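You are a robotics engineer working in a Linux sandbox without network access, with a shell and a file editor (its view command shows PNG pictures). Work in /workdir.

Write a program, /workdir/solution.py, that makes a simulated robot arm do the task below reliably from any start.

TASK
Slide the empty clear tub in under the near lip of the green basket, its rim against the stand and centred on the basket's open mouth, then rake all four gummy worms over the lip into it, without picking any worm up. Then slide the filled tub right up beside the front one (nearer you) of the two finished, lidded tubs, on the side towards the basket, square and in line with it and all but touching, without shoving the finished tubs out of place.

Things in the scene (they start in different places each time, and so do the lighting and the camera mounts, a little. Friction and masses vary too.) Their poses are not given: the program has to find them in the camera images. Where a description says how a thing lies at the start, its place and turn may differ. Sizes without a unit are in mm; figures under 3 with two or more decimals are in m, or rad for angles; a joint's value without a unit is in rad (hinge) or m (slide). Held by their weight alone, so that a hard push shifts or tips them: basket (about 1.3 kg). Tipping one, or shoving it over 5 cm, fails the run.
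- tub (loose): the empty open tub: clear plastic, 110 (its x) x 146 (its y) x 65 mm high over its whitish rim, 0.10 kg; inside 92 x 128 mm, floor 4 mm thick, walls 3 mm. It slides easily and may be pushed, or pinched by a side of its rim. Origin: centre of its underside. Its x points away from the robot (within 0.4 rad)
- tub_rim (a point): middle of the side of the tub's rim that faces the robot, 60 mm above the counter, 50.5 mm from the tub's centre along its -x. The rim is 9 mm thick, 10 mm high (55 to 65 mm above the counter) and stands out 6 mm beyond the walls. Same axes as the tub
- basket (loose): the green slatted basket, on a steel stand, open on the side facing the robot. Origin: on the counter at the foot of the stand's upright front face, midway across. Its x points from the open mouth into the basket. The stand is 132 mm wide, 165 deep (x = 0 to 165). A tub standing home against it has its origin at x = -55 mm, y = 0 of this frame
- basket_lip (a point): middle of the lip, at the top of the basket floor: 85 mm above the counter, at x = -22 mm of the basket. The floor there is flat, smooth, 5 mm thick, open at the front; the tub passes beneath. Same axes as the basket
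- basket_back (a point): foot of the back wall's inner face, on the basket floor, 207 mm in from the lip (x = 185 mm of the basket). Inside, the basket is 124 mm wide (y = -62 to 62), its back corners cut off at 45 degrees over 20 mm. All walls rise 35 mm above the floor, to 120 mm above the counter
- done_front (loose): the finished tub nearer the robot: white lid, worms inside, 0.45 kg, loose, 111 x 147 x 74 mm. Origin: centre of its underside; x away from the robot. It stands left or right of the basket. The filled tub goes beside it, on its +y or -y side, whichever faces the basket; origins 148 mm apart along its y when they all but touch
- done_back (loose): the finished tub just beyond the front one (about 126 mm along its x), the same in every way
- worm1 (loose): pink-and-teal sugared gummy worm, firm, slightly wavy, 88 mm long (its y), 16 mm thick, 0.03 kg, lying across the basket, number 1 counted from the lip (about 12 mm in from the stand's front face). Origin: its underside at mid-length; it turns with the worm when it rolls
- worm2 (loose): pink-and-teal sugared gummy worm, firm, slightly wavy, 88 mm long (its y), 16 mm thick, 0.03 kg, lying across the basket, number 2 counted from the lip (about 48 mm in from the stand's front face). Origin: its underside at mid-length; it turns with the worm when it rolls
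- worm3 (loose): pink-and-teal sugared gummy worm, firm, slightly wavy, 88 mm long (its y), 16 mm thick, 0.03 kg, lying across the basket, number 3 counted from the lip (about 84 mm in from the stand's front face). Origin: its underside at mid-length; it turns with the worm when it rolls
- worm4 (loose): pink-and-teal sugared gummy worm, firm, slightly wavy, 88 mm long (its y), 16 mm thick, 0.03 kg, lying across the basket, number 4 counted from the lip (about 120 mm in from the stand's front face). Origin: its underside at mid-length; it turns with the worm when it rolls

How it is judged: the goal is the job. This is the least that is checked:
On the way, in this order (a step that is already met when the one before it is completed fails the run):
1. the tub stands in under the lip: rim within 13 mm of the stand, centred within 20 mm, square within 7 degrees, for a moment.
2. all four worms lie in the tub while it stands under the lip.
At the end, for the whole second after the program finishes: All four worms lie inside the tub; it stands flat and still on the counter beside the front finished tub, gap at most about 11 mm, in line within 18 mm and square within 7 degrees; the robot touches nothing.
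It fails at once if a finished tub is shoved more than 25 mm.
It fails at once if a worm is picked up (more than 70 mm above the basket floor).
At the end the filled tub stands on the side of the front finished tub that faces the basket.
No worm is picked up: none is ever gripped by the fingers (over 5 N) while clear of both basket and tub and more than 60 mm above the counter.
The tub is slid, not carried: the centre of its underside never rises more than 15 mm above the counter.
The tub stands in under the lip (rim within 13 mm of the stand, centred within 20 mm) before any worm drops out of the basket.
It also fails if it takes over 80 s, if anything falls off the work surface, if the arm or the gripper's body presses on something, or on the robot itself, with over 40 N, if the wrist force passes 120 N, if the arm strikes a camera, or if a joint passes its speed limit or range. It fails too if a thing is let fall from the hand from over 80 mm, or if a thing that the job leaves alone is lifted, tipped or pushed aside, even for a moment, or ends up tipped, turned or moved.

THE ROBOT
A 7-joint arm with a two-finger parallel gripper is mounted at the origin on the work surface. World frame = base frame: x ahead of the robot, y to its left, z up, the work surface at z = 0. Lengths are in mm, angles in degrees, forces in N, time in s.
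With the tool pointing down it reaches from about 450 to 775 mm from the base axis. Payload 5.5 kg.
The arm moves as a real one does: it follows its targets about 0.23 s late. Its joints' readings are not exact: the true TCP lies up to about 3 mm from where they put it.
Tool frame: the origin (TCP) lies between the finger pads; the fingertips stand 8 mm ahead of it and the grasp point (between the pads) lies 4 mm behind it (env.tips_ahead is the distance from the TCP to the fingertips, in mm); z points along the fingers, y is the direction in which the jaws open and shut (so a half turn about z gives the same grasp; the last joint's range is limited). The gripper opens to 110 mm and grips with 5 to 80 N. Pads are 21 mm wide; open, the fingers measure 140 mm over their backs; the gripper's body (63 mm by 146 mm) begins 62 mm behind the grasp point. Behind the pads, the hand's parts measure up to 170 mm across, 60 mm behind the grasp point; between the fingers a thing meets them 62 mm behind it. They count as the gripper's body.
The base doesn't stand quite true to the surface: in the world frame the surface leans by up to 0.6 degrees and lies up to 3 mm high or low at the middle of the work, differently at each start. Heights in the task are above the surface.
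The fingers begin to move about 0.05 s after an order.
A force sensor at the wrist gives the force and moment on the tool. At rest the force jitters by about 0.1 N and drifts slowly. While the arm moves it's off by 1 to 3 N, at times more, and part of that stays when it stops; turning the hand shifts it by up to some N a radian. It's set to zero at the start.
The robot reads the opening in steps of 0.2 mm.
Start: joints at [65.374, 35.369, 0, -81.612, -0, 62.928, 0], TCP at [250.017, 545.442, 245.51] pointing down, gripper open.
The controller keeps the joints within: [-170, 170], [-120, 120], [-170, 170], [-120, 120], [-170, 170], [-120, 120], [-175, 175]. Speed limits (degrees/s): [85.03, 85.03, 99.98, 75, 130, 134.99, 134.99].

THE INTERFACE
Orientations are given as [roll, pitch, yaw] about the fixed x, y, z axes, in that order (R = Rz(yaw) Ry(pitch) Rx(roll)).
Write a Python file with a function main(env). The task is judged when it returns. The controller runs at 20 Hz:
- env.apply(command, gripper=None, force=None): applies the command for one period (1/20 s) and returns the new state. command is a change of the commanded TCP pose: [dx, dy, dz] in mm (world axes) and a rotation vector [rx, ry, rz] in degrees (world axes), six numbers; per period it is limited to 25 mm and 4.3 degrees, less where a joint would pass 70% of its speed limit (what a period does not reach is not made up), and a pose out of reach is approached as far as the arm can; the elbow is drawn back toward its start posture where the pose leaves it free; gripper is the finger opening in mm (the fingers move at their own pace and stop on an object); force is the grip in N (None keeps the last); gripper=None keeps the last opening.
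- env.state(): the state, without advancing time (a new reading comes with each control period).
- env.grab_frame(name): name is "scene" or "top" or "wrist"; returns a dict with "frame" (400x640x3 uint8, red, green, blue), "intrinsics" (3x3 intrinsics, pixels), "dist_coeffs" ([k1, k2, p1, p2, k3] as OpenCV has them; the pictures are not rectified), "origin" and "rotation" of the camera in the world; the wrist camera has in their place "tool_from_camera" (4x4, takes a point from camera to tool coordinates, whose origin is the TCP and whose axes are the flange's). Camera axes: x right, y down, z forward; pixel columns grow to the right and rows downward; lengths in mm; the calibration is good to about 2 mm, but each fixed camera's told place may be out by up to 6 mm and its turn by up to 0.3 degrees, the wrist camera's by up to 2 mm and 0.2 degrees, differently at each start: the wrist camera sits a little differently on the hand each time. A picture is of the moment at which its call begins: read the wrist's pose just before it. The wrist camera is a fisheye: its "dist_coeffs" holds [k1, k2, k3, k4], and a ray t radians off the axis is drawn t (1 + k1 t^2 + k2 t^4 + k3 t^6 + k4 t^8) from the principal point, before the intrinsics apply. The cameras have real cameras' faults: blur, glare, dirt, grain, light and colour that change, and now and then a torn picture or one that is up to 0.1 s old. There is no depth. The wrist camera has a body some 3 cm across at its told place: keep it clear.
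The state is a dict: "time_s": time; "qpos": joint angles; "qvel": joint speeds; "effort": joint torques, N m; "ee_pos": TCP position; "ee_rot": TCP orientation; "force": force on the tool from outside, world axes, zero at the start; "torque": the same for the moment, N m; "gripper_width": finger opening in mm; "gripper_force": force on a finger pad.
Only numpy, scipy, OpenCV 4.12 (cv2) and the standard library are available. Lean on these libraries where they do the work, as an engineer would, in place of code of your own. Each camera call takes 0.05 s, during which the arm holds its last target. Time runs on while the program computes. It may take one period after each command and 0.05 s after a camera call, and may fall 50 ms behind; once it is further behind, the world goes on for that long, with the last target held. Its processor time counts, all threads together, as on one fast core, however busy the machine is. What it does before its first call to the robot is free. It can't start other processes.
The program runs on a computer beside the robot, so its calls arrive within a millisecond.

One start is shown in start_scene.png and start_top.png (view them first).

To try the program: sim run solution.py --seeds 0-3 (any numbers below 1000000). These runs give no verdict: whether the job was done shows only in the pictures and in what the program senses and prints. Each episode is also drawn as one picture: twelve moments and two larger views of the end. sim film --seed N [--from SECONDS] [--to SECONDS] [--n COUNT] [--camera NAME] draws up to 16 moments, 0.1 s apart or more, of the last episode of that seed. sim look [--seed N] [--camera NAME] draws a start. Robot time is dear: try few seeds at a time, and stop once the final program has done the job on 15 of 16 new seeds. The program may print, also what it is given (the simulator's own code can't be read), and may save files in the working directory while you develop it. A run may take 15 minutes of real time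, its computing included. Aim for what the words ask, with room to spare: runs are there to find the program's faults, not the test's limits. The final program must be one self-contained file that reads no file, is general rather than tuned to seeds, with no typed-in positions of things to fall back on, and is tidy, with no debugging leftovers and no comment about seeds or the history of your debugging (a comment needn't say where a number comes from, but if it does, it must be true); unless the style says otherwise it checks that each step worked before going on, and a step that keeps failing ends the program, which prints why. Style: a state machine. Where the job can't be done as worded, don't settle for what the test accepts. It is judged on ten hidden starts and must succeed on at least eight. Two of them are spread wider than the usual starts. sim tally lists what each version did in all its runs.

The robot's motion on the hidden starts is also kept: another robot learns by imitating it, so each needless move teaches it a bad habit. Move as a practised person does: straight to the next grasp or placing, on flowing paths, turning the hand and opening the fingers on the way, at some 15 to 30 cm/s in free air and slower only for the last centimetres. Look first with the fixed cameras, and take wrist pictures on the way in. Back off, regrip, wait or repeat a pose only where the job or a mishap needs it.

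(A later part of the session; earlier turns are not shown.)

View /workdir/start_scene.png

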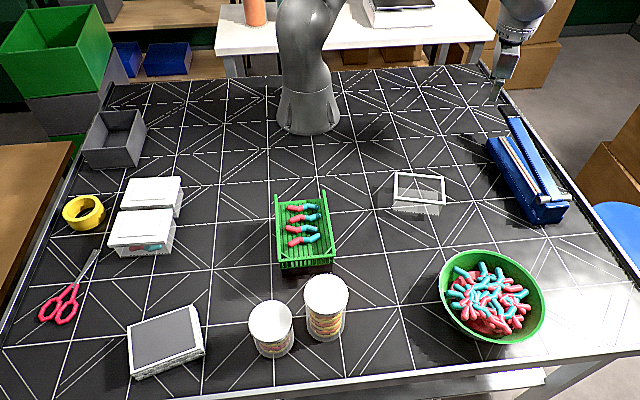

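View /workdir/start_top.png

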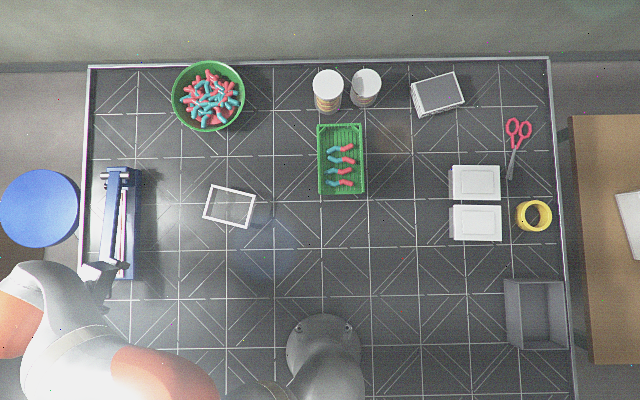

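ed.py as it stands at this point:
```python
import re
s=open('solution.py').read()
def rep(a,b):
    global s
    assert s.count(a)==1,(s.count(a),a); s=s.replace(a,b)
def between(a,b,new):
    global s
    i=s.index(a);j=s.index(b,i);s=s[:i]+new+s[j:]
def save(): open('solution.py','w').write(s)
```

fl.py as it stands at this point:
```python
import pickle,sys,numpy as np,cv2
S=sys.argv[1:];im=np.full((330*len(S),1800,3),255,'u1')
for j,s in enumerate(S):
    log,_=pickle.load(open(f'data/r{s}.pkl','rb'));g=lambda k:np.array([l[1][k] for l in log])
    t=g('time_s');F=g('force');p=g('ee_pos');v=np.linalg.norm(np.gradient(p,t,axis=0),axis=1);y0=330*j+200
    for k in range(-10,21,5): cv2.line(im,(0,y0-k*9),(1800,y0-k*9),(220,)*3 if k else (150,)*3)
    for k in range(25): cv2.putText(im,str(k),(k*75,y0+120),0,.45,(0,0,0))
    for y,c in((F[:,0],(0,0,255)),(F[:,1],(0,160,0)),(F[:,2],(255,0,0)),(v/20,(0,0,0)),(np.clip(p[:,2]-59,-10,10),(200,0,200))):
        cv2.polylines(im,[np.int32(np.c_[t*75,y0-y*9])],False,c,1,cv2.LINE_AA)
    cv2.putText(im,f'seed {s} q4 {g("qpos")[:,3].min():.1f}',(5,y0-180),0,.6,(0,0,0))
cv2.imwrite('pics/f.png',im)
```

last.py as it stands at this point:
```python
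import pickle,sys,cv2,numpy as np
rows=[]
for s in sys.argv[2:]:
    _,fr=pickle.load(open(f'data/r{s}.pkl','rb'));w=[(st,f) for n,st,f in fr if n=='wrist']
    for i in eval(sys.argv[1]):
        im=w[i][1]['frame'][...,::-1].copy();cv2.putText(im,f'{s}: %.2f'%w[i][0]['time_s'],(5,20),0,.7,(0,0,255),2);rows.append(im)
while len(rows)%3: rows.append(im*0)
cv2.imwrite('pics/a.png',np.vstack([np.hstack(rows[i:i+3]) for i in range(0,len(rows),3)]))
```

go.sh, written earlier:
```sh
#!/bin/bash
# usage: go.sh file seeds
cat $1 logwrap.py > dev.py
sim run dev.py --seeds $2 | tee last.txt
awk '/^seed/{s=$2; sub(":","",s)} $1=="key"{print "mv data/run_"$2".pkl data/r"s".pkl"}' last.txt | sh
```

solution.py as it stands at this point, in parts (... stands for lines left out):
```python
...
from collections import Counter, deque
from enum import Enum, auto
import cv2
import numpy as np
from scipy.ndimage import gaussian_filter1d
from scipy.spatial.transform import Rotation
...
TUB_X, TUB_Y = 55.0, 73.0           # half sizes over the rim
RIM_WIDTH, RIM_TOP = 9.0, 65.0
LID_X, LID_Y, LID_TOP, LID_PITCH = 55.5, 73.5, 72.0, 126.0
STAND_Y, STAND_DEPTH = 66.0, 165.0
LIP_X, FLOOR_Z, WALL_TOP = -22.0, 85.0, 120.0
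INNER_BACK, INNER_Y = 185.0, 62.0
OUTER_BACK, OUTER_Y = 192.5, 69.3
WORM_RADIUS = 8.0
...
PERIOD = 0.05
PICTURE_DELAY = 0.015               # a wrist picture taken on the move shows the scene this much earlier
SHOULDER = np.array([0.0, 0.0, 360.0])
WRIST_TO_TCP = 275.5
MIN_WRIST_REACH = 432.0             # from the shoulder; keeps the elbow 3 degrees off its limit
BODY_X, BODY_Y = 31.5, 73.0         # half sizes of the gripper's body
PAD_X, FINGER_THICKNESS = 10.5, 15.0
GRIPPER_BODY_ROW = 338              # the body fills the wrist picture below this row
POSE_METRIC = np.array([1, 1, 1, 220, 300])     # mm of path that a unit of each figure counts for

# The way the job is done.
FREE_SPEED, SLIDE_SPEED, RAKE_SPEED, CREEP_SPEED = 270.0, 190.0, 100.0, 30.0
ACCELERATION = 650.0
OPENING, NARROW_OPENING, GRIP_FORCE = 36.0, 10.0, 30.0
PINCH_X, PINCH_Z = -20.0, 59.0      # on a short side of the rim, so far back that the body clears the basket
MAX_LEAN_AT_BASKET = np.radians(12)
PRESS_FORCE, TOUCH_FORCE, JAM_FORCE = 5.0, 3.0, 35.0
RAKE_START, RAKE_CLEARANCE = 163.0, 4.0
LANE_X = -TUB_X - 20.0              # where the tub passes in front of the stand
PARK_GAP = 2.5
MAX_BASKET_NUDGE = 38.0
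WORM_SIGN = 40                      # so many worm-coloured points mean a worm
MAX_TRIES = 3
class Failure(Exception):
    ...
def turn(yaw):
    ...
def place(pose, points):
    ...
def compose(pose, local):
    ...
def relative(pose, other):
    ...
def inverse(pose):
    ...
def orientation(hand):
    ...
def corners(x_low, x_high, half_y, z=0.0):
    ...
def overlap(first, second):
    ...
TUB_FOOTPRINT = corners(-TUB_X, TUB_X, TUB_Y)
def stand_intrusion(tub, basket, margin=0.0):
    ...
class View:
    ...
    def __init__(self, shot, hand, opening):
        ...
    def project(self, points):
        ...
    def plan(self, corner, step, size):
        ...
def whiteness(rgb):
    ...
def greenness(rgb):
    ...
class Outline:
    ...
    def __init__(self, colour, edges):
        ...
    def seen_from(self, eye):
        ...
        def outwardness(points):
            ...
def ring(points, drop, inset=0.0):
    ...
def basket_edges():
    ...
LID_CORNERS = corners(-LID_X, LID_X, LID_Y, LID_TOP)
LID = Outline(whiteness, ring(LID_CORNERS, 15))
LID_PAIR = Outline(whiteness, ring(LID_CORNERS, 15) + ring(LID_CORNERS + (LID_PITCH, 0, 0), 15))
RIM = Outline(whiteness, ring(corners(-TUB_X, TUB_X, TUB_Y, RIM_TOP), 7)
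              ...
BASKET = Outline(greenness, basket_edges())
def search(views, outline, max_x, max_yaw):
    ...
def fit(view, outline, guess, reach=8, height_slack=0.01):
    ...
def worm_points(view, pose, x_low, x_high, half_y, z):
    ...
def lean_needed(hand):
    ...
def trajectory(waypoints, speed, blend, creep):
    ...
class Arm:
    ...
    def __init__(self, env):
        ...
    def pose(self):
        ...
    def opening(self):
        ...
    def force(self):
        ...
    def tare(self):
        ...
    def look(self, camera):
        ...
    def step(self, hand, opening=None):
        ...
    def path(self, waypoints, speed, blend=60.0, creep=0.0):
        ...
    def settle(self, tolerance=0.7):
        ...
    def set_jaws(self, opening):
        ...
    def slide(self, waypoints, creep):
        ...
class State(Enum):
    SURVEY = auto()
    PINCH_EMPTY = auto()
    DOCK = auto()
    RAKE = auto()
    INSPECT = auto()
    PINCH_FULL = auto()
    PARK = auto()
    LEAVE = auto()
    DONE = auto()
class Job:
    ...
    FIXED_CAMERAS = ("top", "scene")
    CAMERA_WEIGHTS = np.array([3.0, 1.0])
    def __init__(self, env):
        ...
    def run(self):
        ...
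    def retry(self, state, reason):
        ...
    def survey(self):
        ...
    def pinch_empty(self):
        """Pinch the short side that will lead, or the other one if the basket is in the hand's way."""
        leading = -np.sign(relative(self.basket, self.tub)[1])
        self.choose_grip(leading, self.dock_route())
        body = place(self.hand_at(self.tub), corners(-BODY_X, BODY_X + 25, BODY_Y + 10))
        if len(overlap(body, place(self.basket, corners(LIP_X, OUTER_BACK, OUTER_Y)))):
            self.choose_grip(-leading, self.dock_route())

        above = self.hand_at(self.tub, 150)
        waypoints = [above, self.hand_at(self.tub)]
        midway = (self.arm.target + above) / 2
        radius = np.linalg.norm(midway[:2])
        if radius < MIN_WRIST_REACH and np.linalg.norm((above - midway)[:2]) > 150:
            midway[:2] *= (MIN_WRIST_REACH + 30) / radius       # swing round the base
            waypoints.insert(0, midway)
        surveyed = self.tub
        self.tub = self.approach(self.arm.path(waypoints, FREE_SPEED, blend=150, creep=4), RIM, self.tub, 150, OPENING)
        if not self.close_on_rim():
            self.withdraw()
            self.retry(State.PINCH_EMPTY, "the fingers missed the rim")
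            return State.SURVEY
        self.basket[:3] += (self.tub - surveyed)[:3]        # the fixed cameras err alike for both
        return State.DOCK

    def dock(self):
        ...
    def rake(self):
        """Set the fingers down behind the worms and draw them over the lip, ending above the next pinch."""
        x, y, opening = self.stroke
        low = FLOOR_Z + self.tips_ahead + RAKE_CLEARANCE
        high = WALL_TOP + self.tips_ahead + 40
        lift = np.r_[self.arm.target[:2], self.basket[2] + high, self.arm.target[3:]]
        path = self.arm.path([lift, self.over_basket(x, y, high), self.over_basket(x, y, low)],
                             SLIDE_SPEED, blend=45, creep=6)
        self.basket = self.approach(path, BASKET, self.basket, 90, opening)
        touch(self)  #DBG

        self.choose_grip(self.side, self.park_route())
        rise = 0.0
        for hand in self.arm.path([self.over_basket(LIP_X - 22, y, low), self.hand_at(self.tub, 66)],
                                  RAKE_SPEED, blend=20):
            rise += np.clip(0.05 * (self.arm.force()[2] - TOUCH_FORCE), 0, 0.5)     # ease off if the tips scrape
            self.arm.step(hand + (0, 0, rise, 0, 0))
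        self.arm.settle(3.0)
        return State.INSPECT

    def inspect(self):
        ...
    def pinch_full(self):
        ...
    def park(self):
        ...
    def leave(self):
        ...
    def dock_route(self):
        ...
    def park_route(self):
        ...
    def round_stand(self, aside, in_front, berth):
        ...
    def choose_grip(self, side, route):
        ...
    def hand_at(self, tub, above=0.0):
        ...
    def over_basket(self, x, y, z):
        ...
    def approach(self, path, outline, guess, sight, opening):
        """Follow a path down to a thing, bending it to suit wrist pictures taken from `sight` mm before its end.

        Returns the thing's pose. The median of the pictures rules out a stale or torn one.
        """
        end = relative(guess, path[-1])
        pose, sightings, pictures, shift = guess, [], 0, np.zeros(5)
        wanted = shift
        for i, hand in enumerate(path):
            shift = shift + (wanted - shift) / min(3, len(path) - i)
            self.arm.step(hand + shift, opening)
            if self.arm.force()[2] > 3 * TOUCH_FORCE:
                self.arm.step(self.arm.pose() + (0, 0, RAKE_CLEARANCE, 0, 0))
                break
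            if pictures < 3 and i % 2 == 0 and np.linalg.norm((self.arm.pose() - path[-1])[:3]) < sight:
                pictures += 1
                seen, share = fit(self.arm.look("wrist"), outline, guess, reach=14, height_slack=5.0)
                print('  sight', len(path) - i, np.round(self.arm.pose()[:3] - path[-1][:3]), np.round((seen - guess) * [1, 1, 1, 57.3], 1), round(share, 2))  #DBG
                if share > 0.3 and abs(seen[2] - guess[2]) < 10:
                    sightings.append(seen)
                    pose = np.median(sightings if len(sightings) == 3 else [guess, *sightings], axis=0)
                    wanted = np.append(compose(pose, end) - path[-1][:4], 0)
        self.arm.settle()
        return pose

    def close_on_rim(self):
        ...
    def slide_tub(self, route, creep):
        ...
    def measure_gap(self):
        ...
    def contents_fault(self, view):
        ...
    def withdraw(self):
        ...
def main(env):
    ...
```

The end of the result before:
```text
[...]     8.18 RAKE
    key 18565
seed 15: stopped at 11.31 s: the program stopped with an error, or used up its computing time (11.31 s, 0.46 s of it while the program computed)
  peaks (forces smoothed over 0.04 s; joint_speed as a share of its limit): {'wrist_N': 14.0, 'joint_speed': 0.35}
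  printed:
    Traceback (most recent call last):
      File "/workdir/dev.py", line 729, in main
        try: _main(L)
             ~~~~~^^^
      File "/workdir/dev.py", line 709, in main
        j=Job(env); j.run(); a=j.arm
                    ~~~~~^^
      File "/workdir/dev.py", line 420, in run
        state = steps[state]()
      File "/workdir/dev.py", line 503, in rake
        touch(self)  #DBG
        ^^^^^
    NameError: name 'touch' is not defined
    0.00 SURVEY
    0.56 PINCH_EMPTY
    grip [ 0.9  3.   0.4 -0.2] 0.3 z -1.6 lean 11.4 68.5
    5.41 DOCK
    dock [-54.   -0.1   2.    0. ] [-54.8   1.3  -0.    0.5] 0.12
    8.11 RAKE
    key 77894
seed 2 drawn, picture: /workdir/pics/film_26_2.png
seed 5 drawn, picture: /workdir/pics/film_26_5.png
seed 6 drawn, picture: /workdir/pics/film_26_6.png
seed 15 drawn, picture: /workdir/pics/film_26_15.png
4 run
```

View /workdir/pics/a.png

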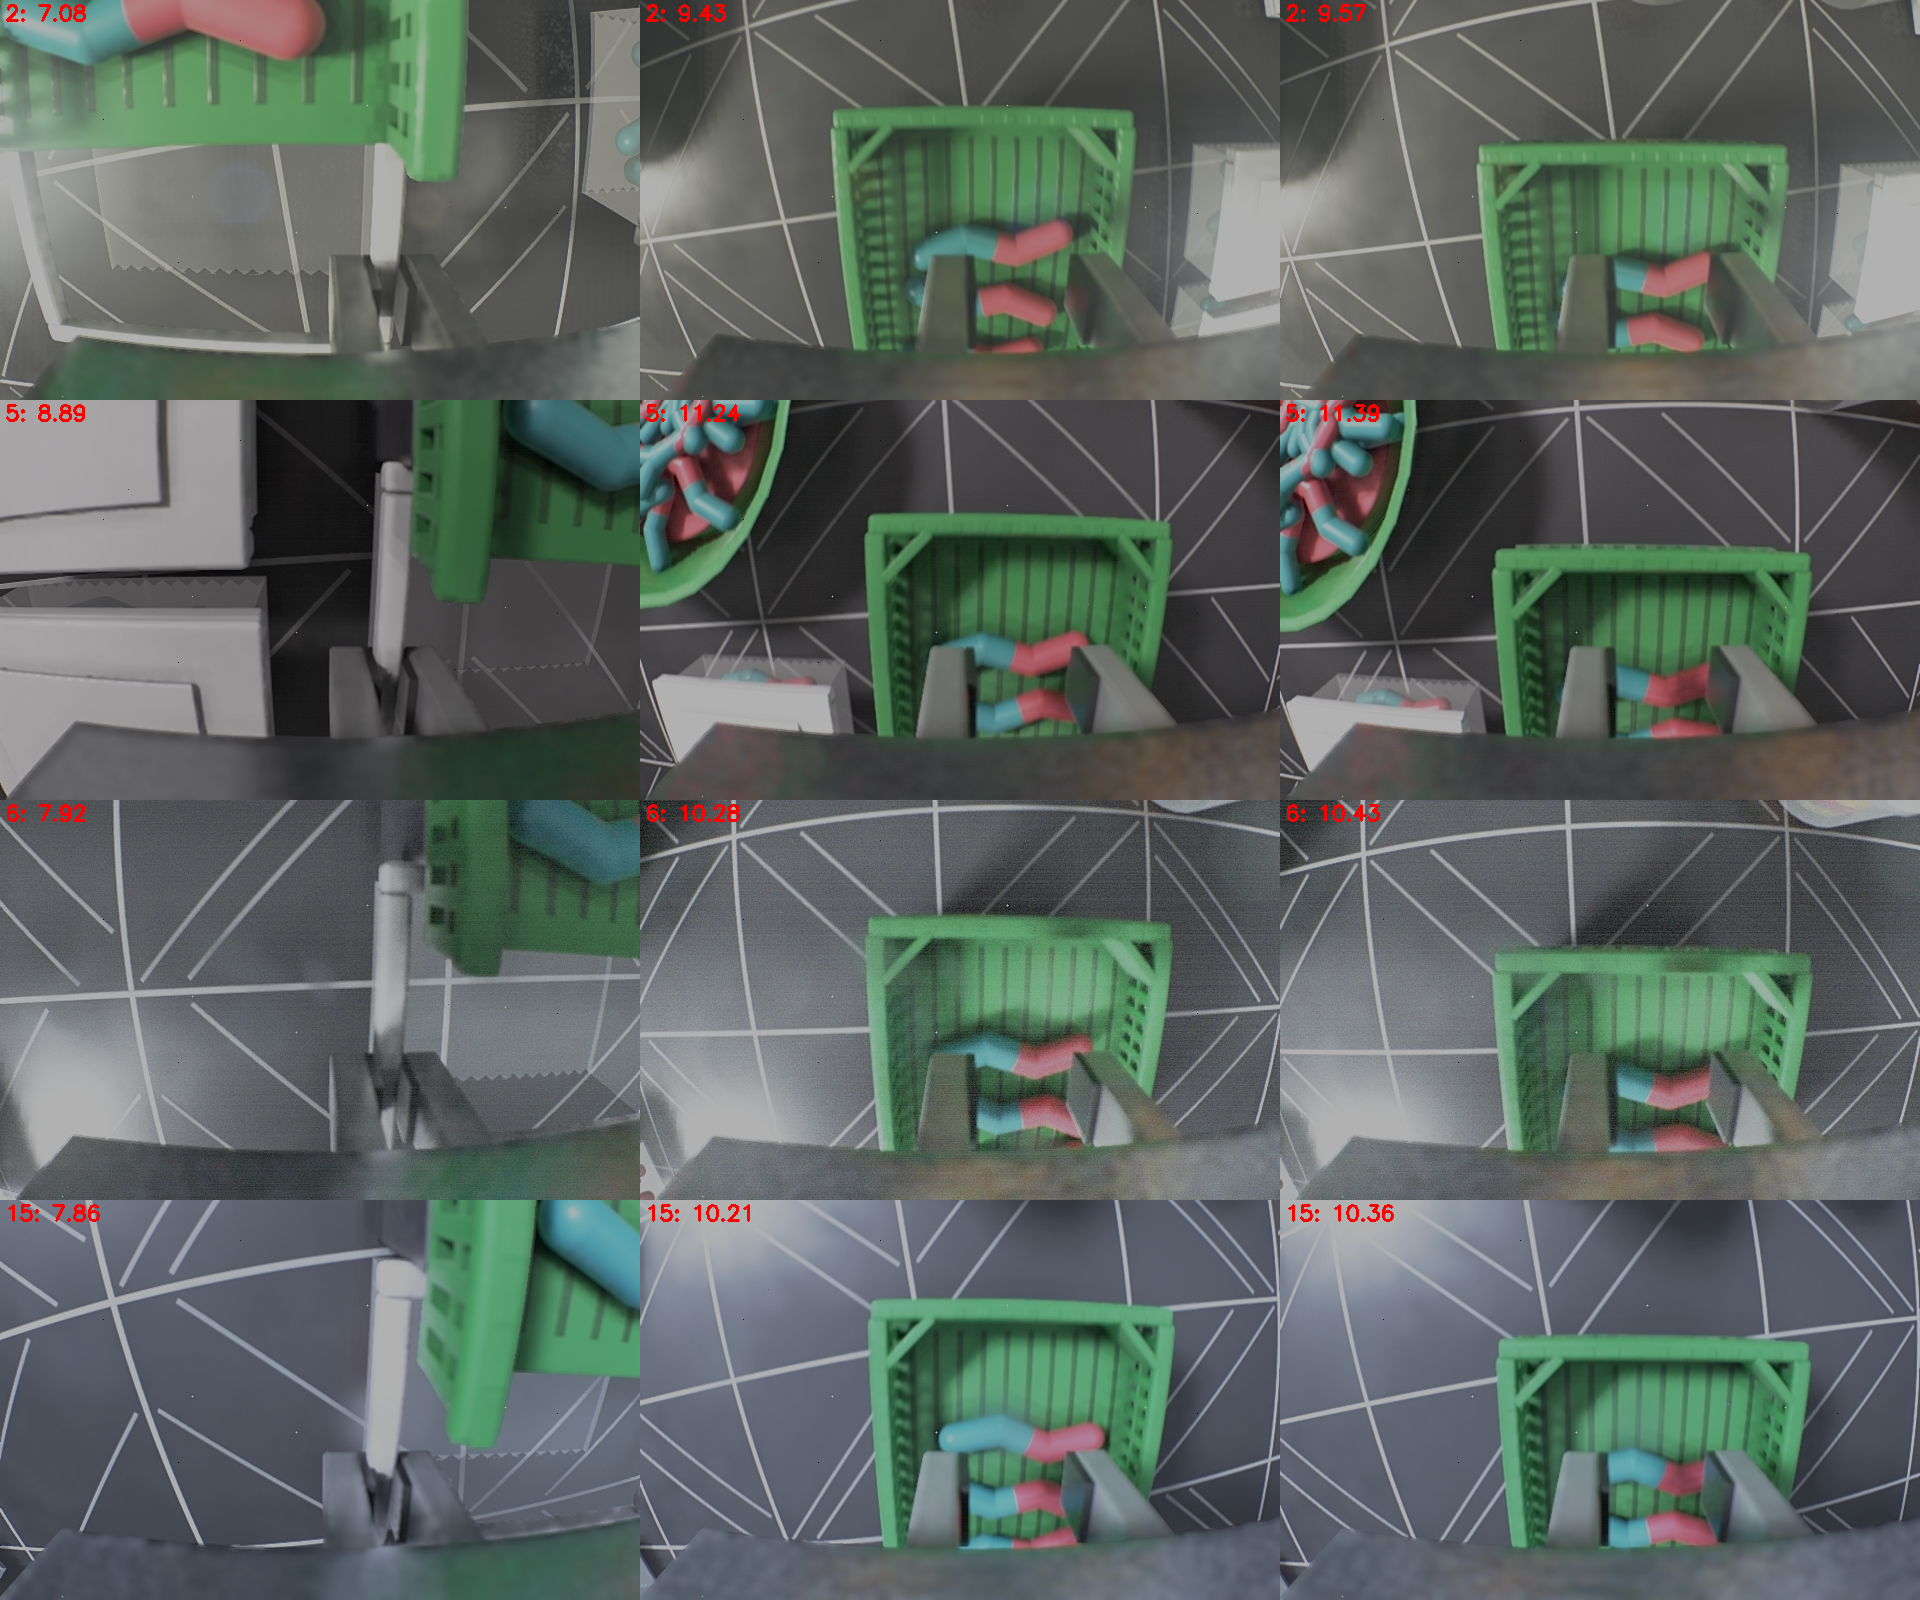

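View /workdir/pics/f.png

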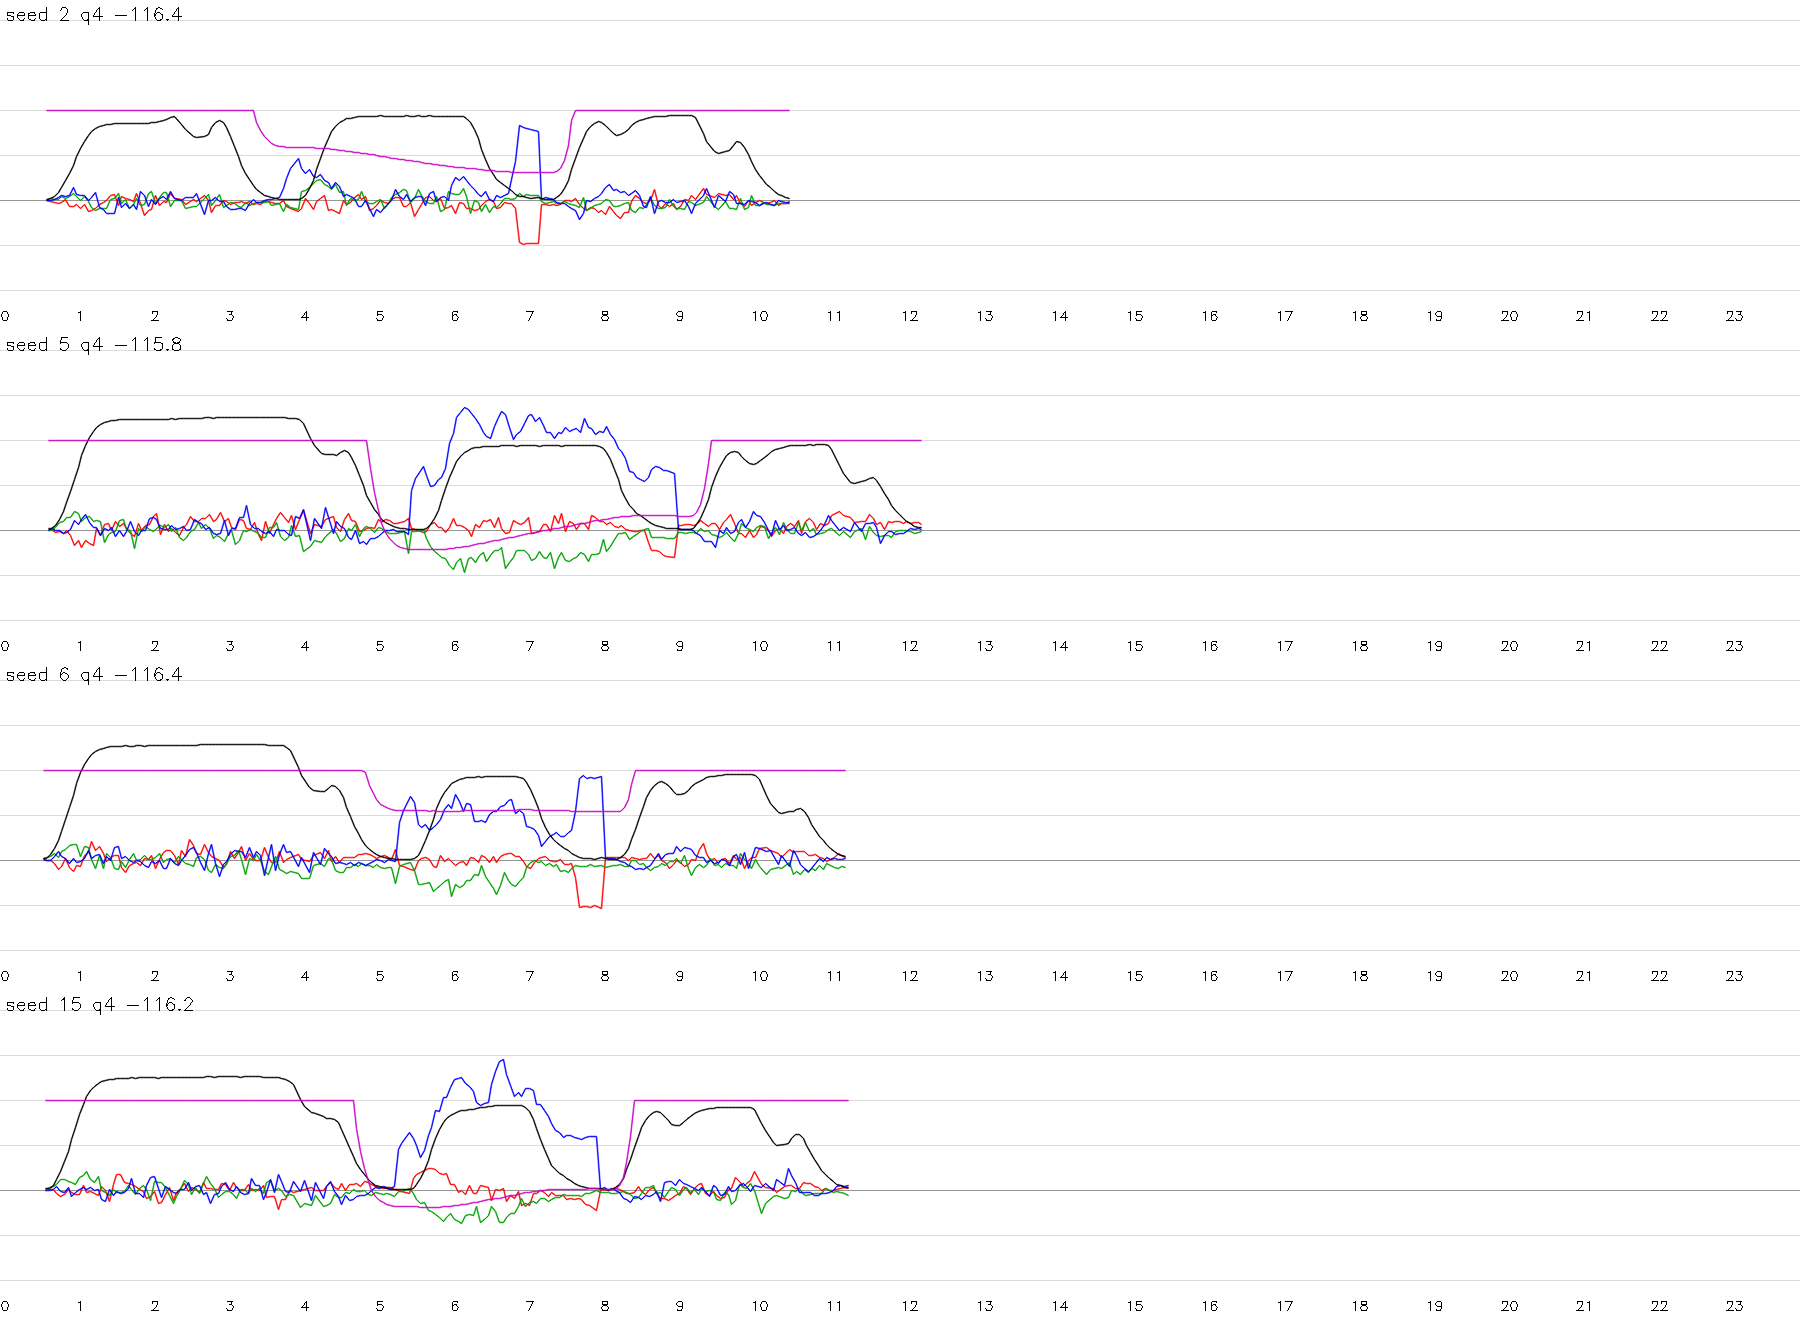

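```bash
cd /workdir; cat > e4.py <<'E'
from ed import *
rep("        touch(self)  #DBG\n","")
rep("-20.0, 59.0","-20.0, 58.0")
rep("abs(seen[2] - guess[2]) < 10","abs(seen[2]) < 12")
between('        """Pinch the short side that will lead',"        above = self.hand_at",'''        """Pinch the short side that will lead, or the other one if the hand would have no room there."""
        route = self.dock_route()
        leading = -np.sign(relative(self.basket, self.tub)[1])
        self.choose_grip(leading, route)
        body = place(self.hand_at(self.tub), corners(-BODY_X, BODY_X + 25, BODY_Y + 10))
        fingers = place(self.hand_at(route[-1]), corners(-40, 20, OPENING / 2 + FINGER_THICKNESS + 3))
        if (len(overlap(body, place(self.basket, corners(LIP_X, OUTER_BACK, OUTER_Y))))
                or len(overlap(fingers, place(self.finished, corners(-LID_X, LID_PITCH + LID_X, LID_Y))))):
            self.choose_grip(-leading, route)

''')
save()
E
python3 e4.py; python3 -m pyflakes solution.py 2>&1 | head; cat solution.py truth.py > exp2.py; ./go.sh exp2.py 2 | grep -v -E "sight |^    (tub|basket|fin)"; grep -q Traceback last.txt || ./go.sh exp2.py 5,6 | grep -v -E "sight |^    (tub|basket|fin)"; python3 fl.py 2 5 6; python3 last.py -4,-2,-1 2 5 6
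```

View /workdir/pics/a.png

View /workdir/pics/f.png

```text
solution.py:8:1: 'collections.deque' imported but unused
seed 2: ran (22.72 s, 0.57 s of it while the program computed)
  peaks (forces smoothed over 0.04 s; joint_speed as a share of its limit): {'wrist_N': 8.57, 'joint_speed': 0.5}
  printed:
    0.00 SURVEY
    0.57 PINCH_EMPTY
    grip [ 1.3  1.9  2.3 -0.2] 0.49 z 8.0 lean 3.0 -68.5
    3.92 DOCK
    dock [-54.1   0.1  -2.8  -0. ] [-55.8   0.8  -0.    0.3] 0.2
    7.33 RAKE
    13.82 INSPECT
    inspect 0 [-1.3 -0.8 -5.9  0.4] 0.54 docked [-54.9   1.7  -0.6   0.4]
    contents 651 0
    13.93 PINCH_FULL
    grip [0.3 0.7 0.3 0.3] 0.19 z -0.3 lean 3.7 68.5
    15.38 PARK
    The basket's stand is in the tub's place: easing it back by 38 mm.
    gap 2.5 2.0 0.57
    18.32 LEAVE
    leave [ -5.5 149.4  -7.5  -0. ] [  2.7 157.2   0.   -1.9] 0.3
    Done: the filled tub stands beside the front finished tub.
    TRUTH line -1.7 gap 3.4 yaw 0.6 0.8 1.0
    TRUTH basket moved [30.2 -4.8  0.   8.4]
    key 81939
seed 2 drawn, picture: /workdir/pics/film_27_2.png
1 run
seed 5: ran (22.73 s, 0.58 s of it while the program computed)
  peaks (forces smoothed over 0.04 s; joint_speed as a share of its limit): {'wrist_N': 14.14, 'joint_speed': 0.43}
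  printed:
    0.00 SURVEY
    0.59 PINCH_EMPTY
    grip [ 0.1  1.1  0.7 -0.6] 0.33 z -1.6 lean 4.7 68.5
    5.59 DOCK
    dock [-54.1  -0.1   3.8  -0. ] [-54.5  -1.4   0.    0. ] 0.13
    9.14 RAKE
    15.59 INSPECT
    inspect 0 [ 2.2 -0.9 -2.3  0.2] 0.51 docked [-54.4  -1.3  -0.2   0.4]
    contents 954 0
    15.69 PINCH_FULL
    grip [ 5.6 -1.1 -0.1 -1.6] 0.24 z -0.2 lean 4.4 -68.5
    17.14 PARK
    gap 3.1 1.7 0.66
    18.49 LEAVE
    leave [  -5.7 -148.5   -2.5    1.5] [  -6.4 -156.9   -0.     1.8] 0.48
    Done: the filled tub stands beside the front finished tub.
    TRUTH line -6.3 gap 1.0 yaw 1.9 0.91 1.0
    TRUTH basket moved [ 3.  -0.2 -0.   0.6]
    key 82868
seed 6: ran (23.02 s, 0.52 s of it while the program computed)
  peaks (forces smoothed over 0.04 s; joint_speed as a share of its limit): {'wrist_N': 12.03, 'joint_speed': 0.53}
  printed:
    0.00 SURVEY
    0.53 PINCH_EMPTY
    grip [ 0.2  0.7 -0.8  0.2] 0.36 z 4.6 lean 1.3 68.5
    5.42 DOCK
    dock [-54.1  -0.   -0.   -0. ] [-54.2   2.8  -0.    0.4] 0.13
    8.12 RAKE
    14.68 INSPECT
    inspect 0 [ 1.4 -0.6 -1.1 -0.6] 0.47 docked [-54.6   2.5   0.3   0.1]
    contents 471 0
    14.78 PINCH_FULL
    grip [2.1 0.3 0.2 0.1] 0.13 z 3.7 lean 12.0 -68.5
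    16.23 PARK
    gap 3.0 1.4 0.44
    18.77 LEAVE
    leave [  -0.7 -149.1   -0.     0. ] [  -3.5 -143.9    0.     0.6] 0.46
    Done: the filled tub stands beside the front finished tub.
    TRUTH line -2.8 gap 4.3 yaw 1.0 0.86 1.0
    TRUTH basket moved [-0.2 -0.5 -0.   0.2]
    key 18565
seed 5 drawn, picture: /workdir/pics/film_29_5.png
seed 6 drawn, picture: /workdir/pics/film_29_6.png
2 run
```

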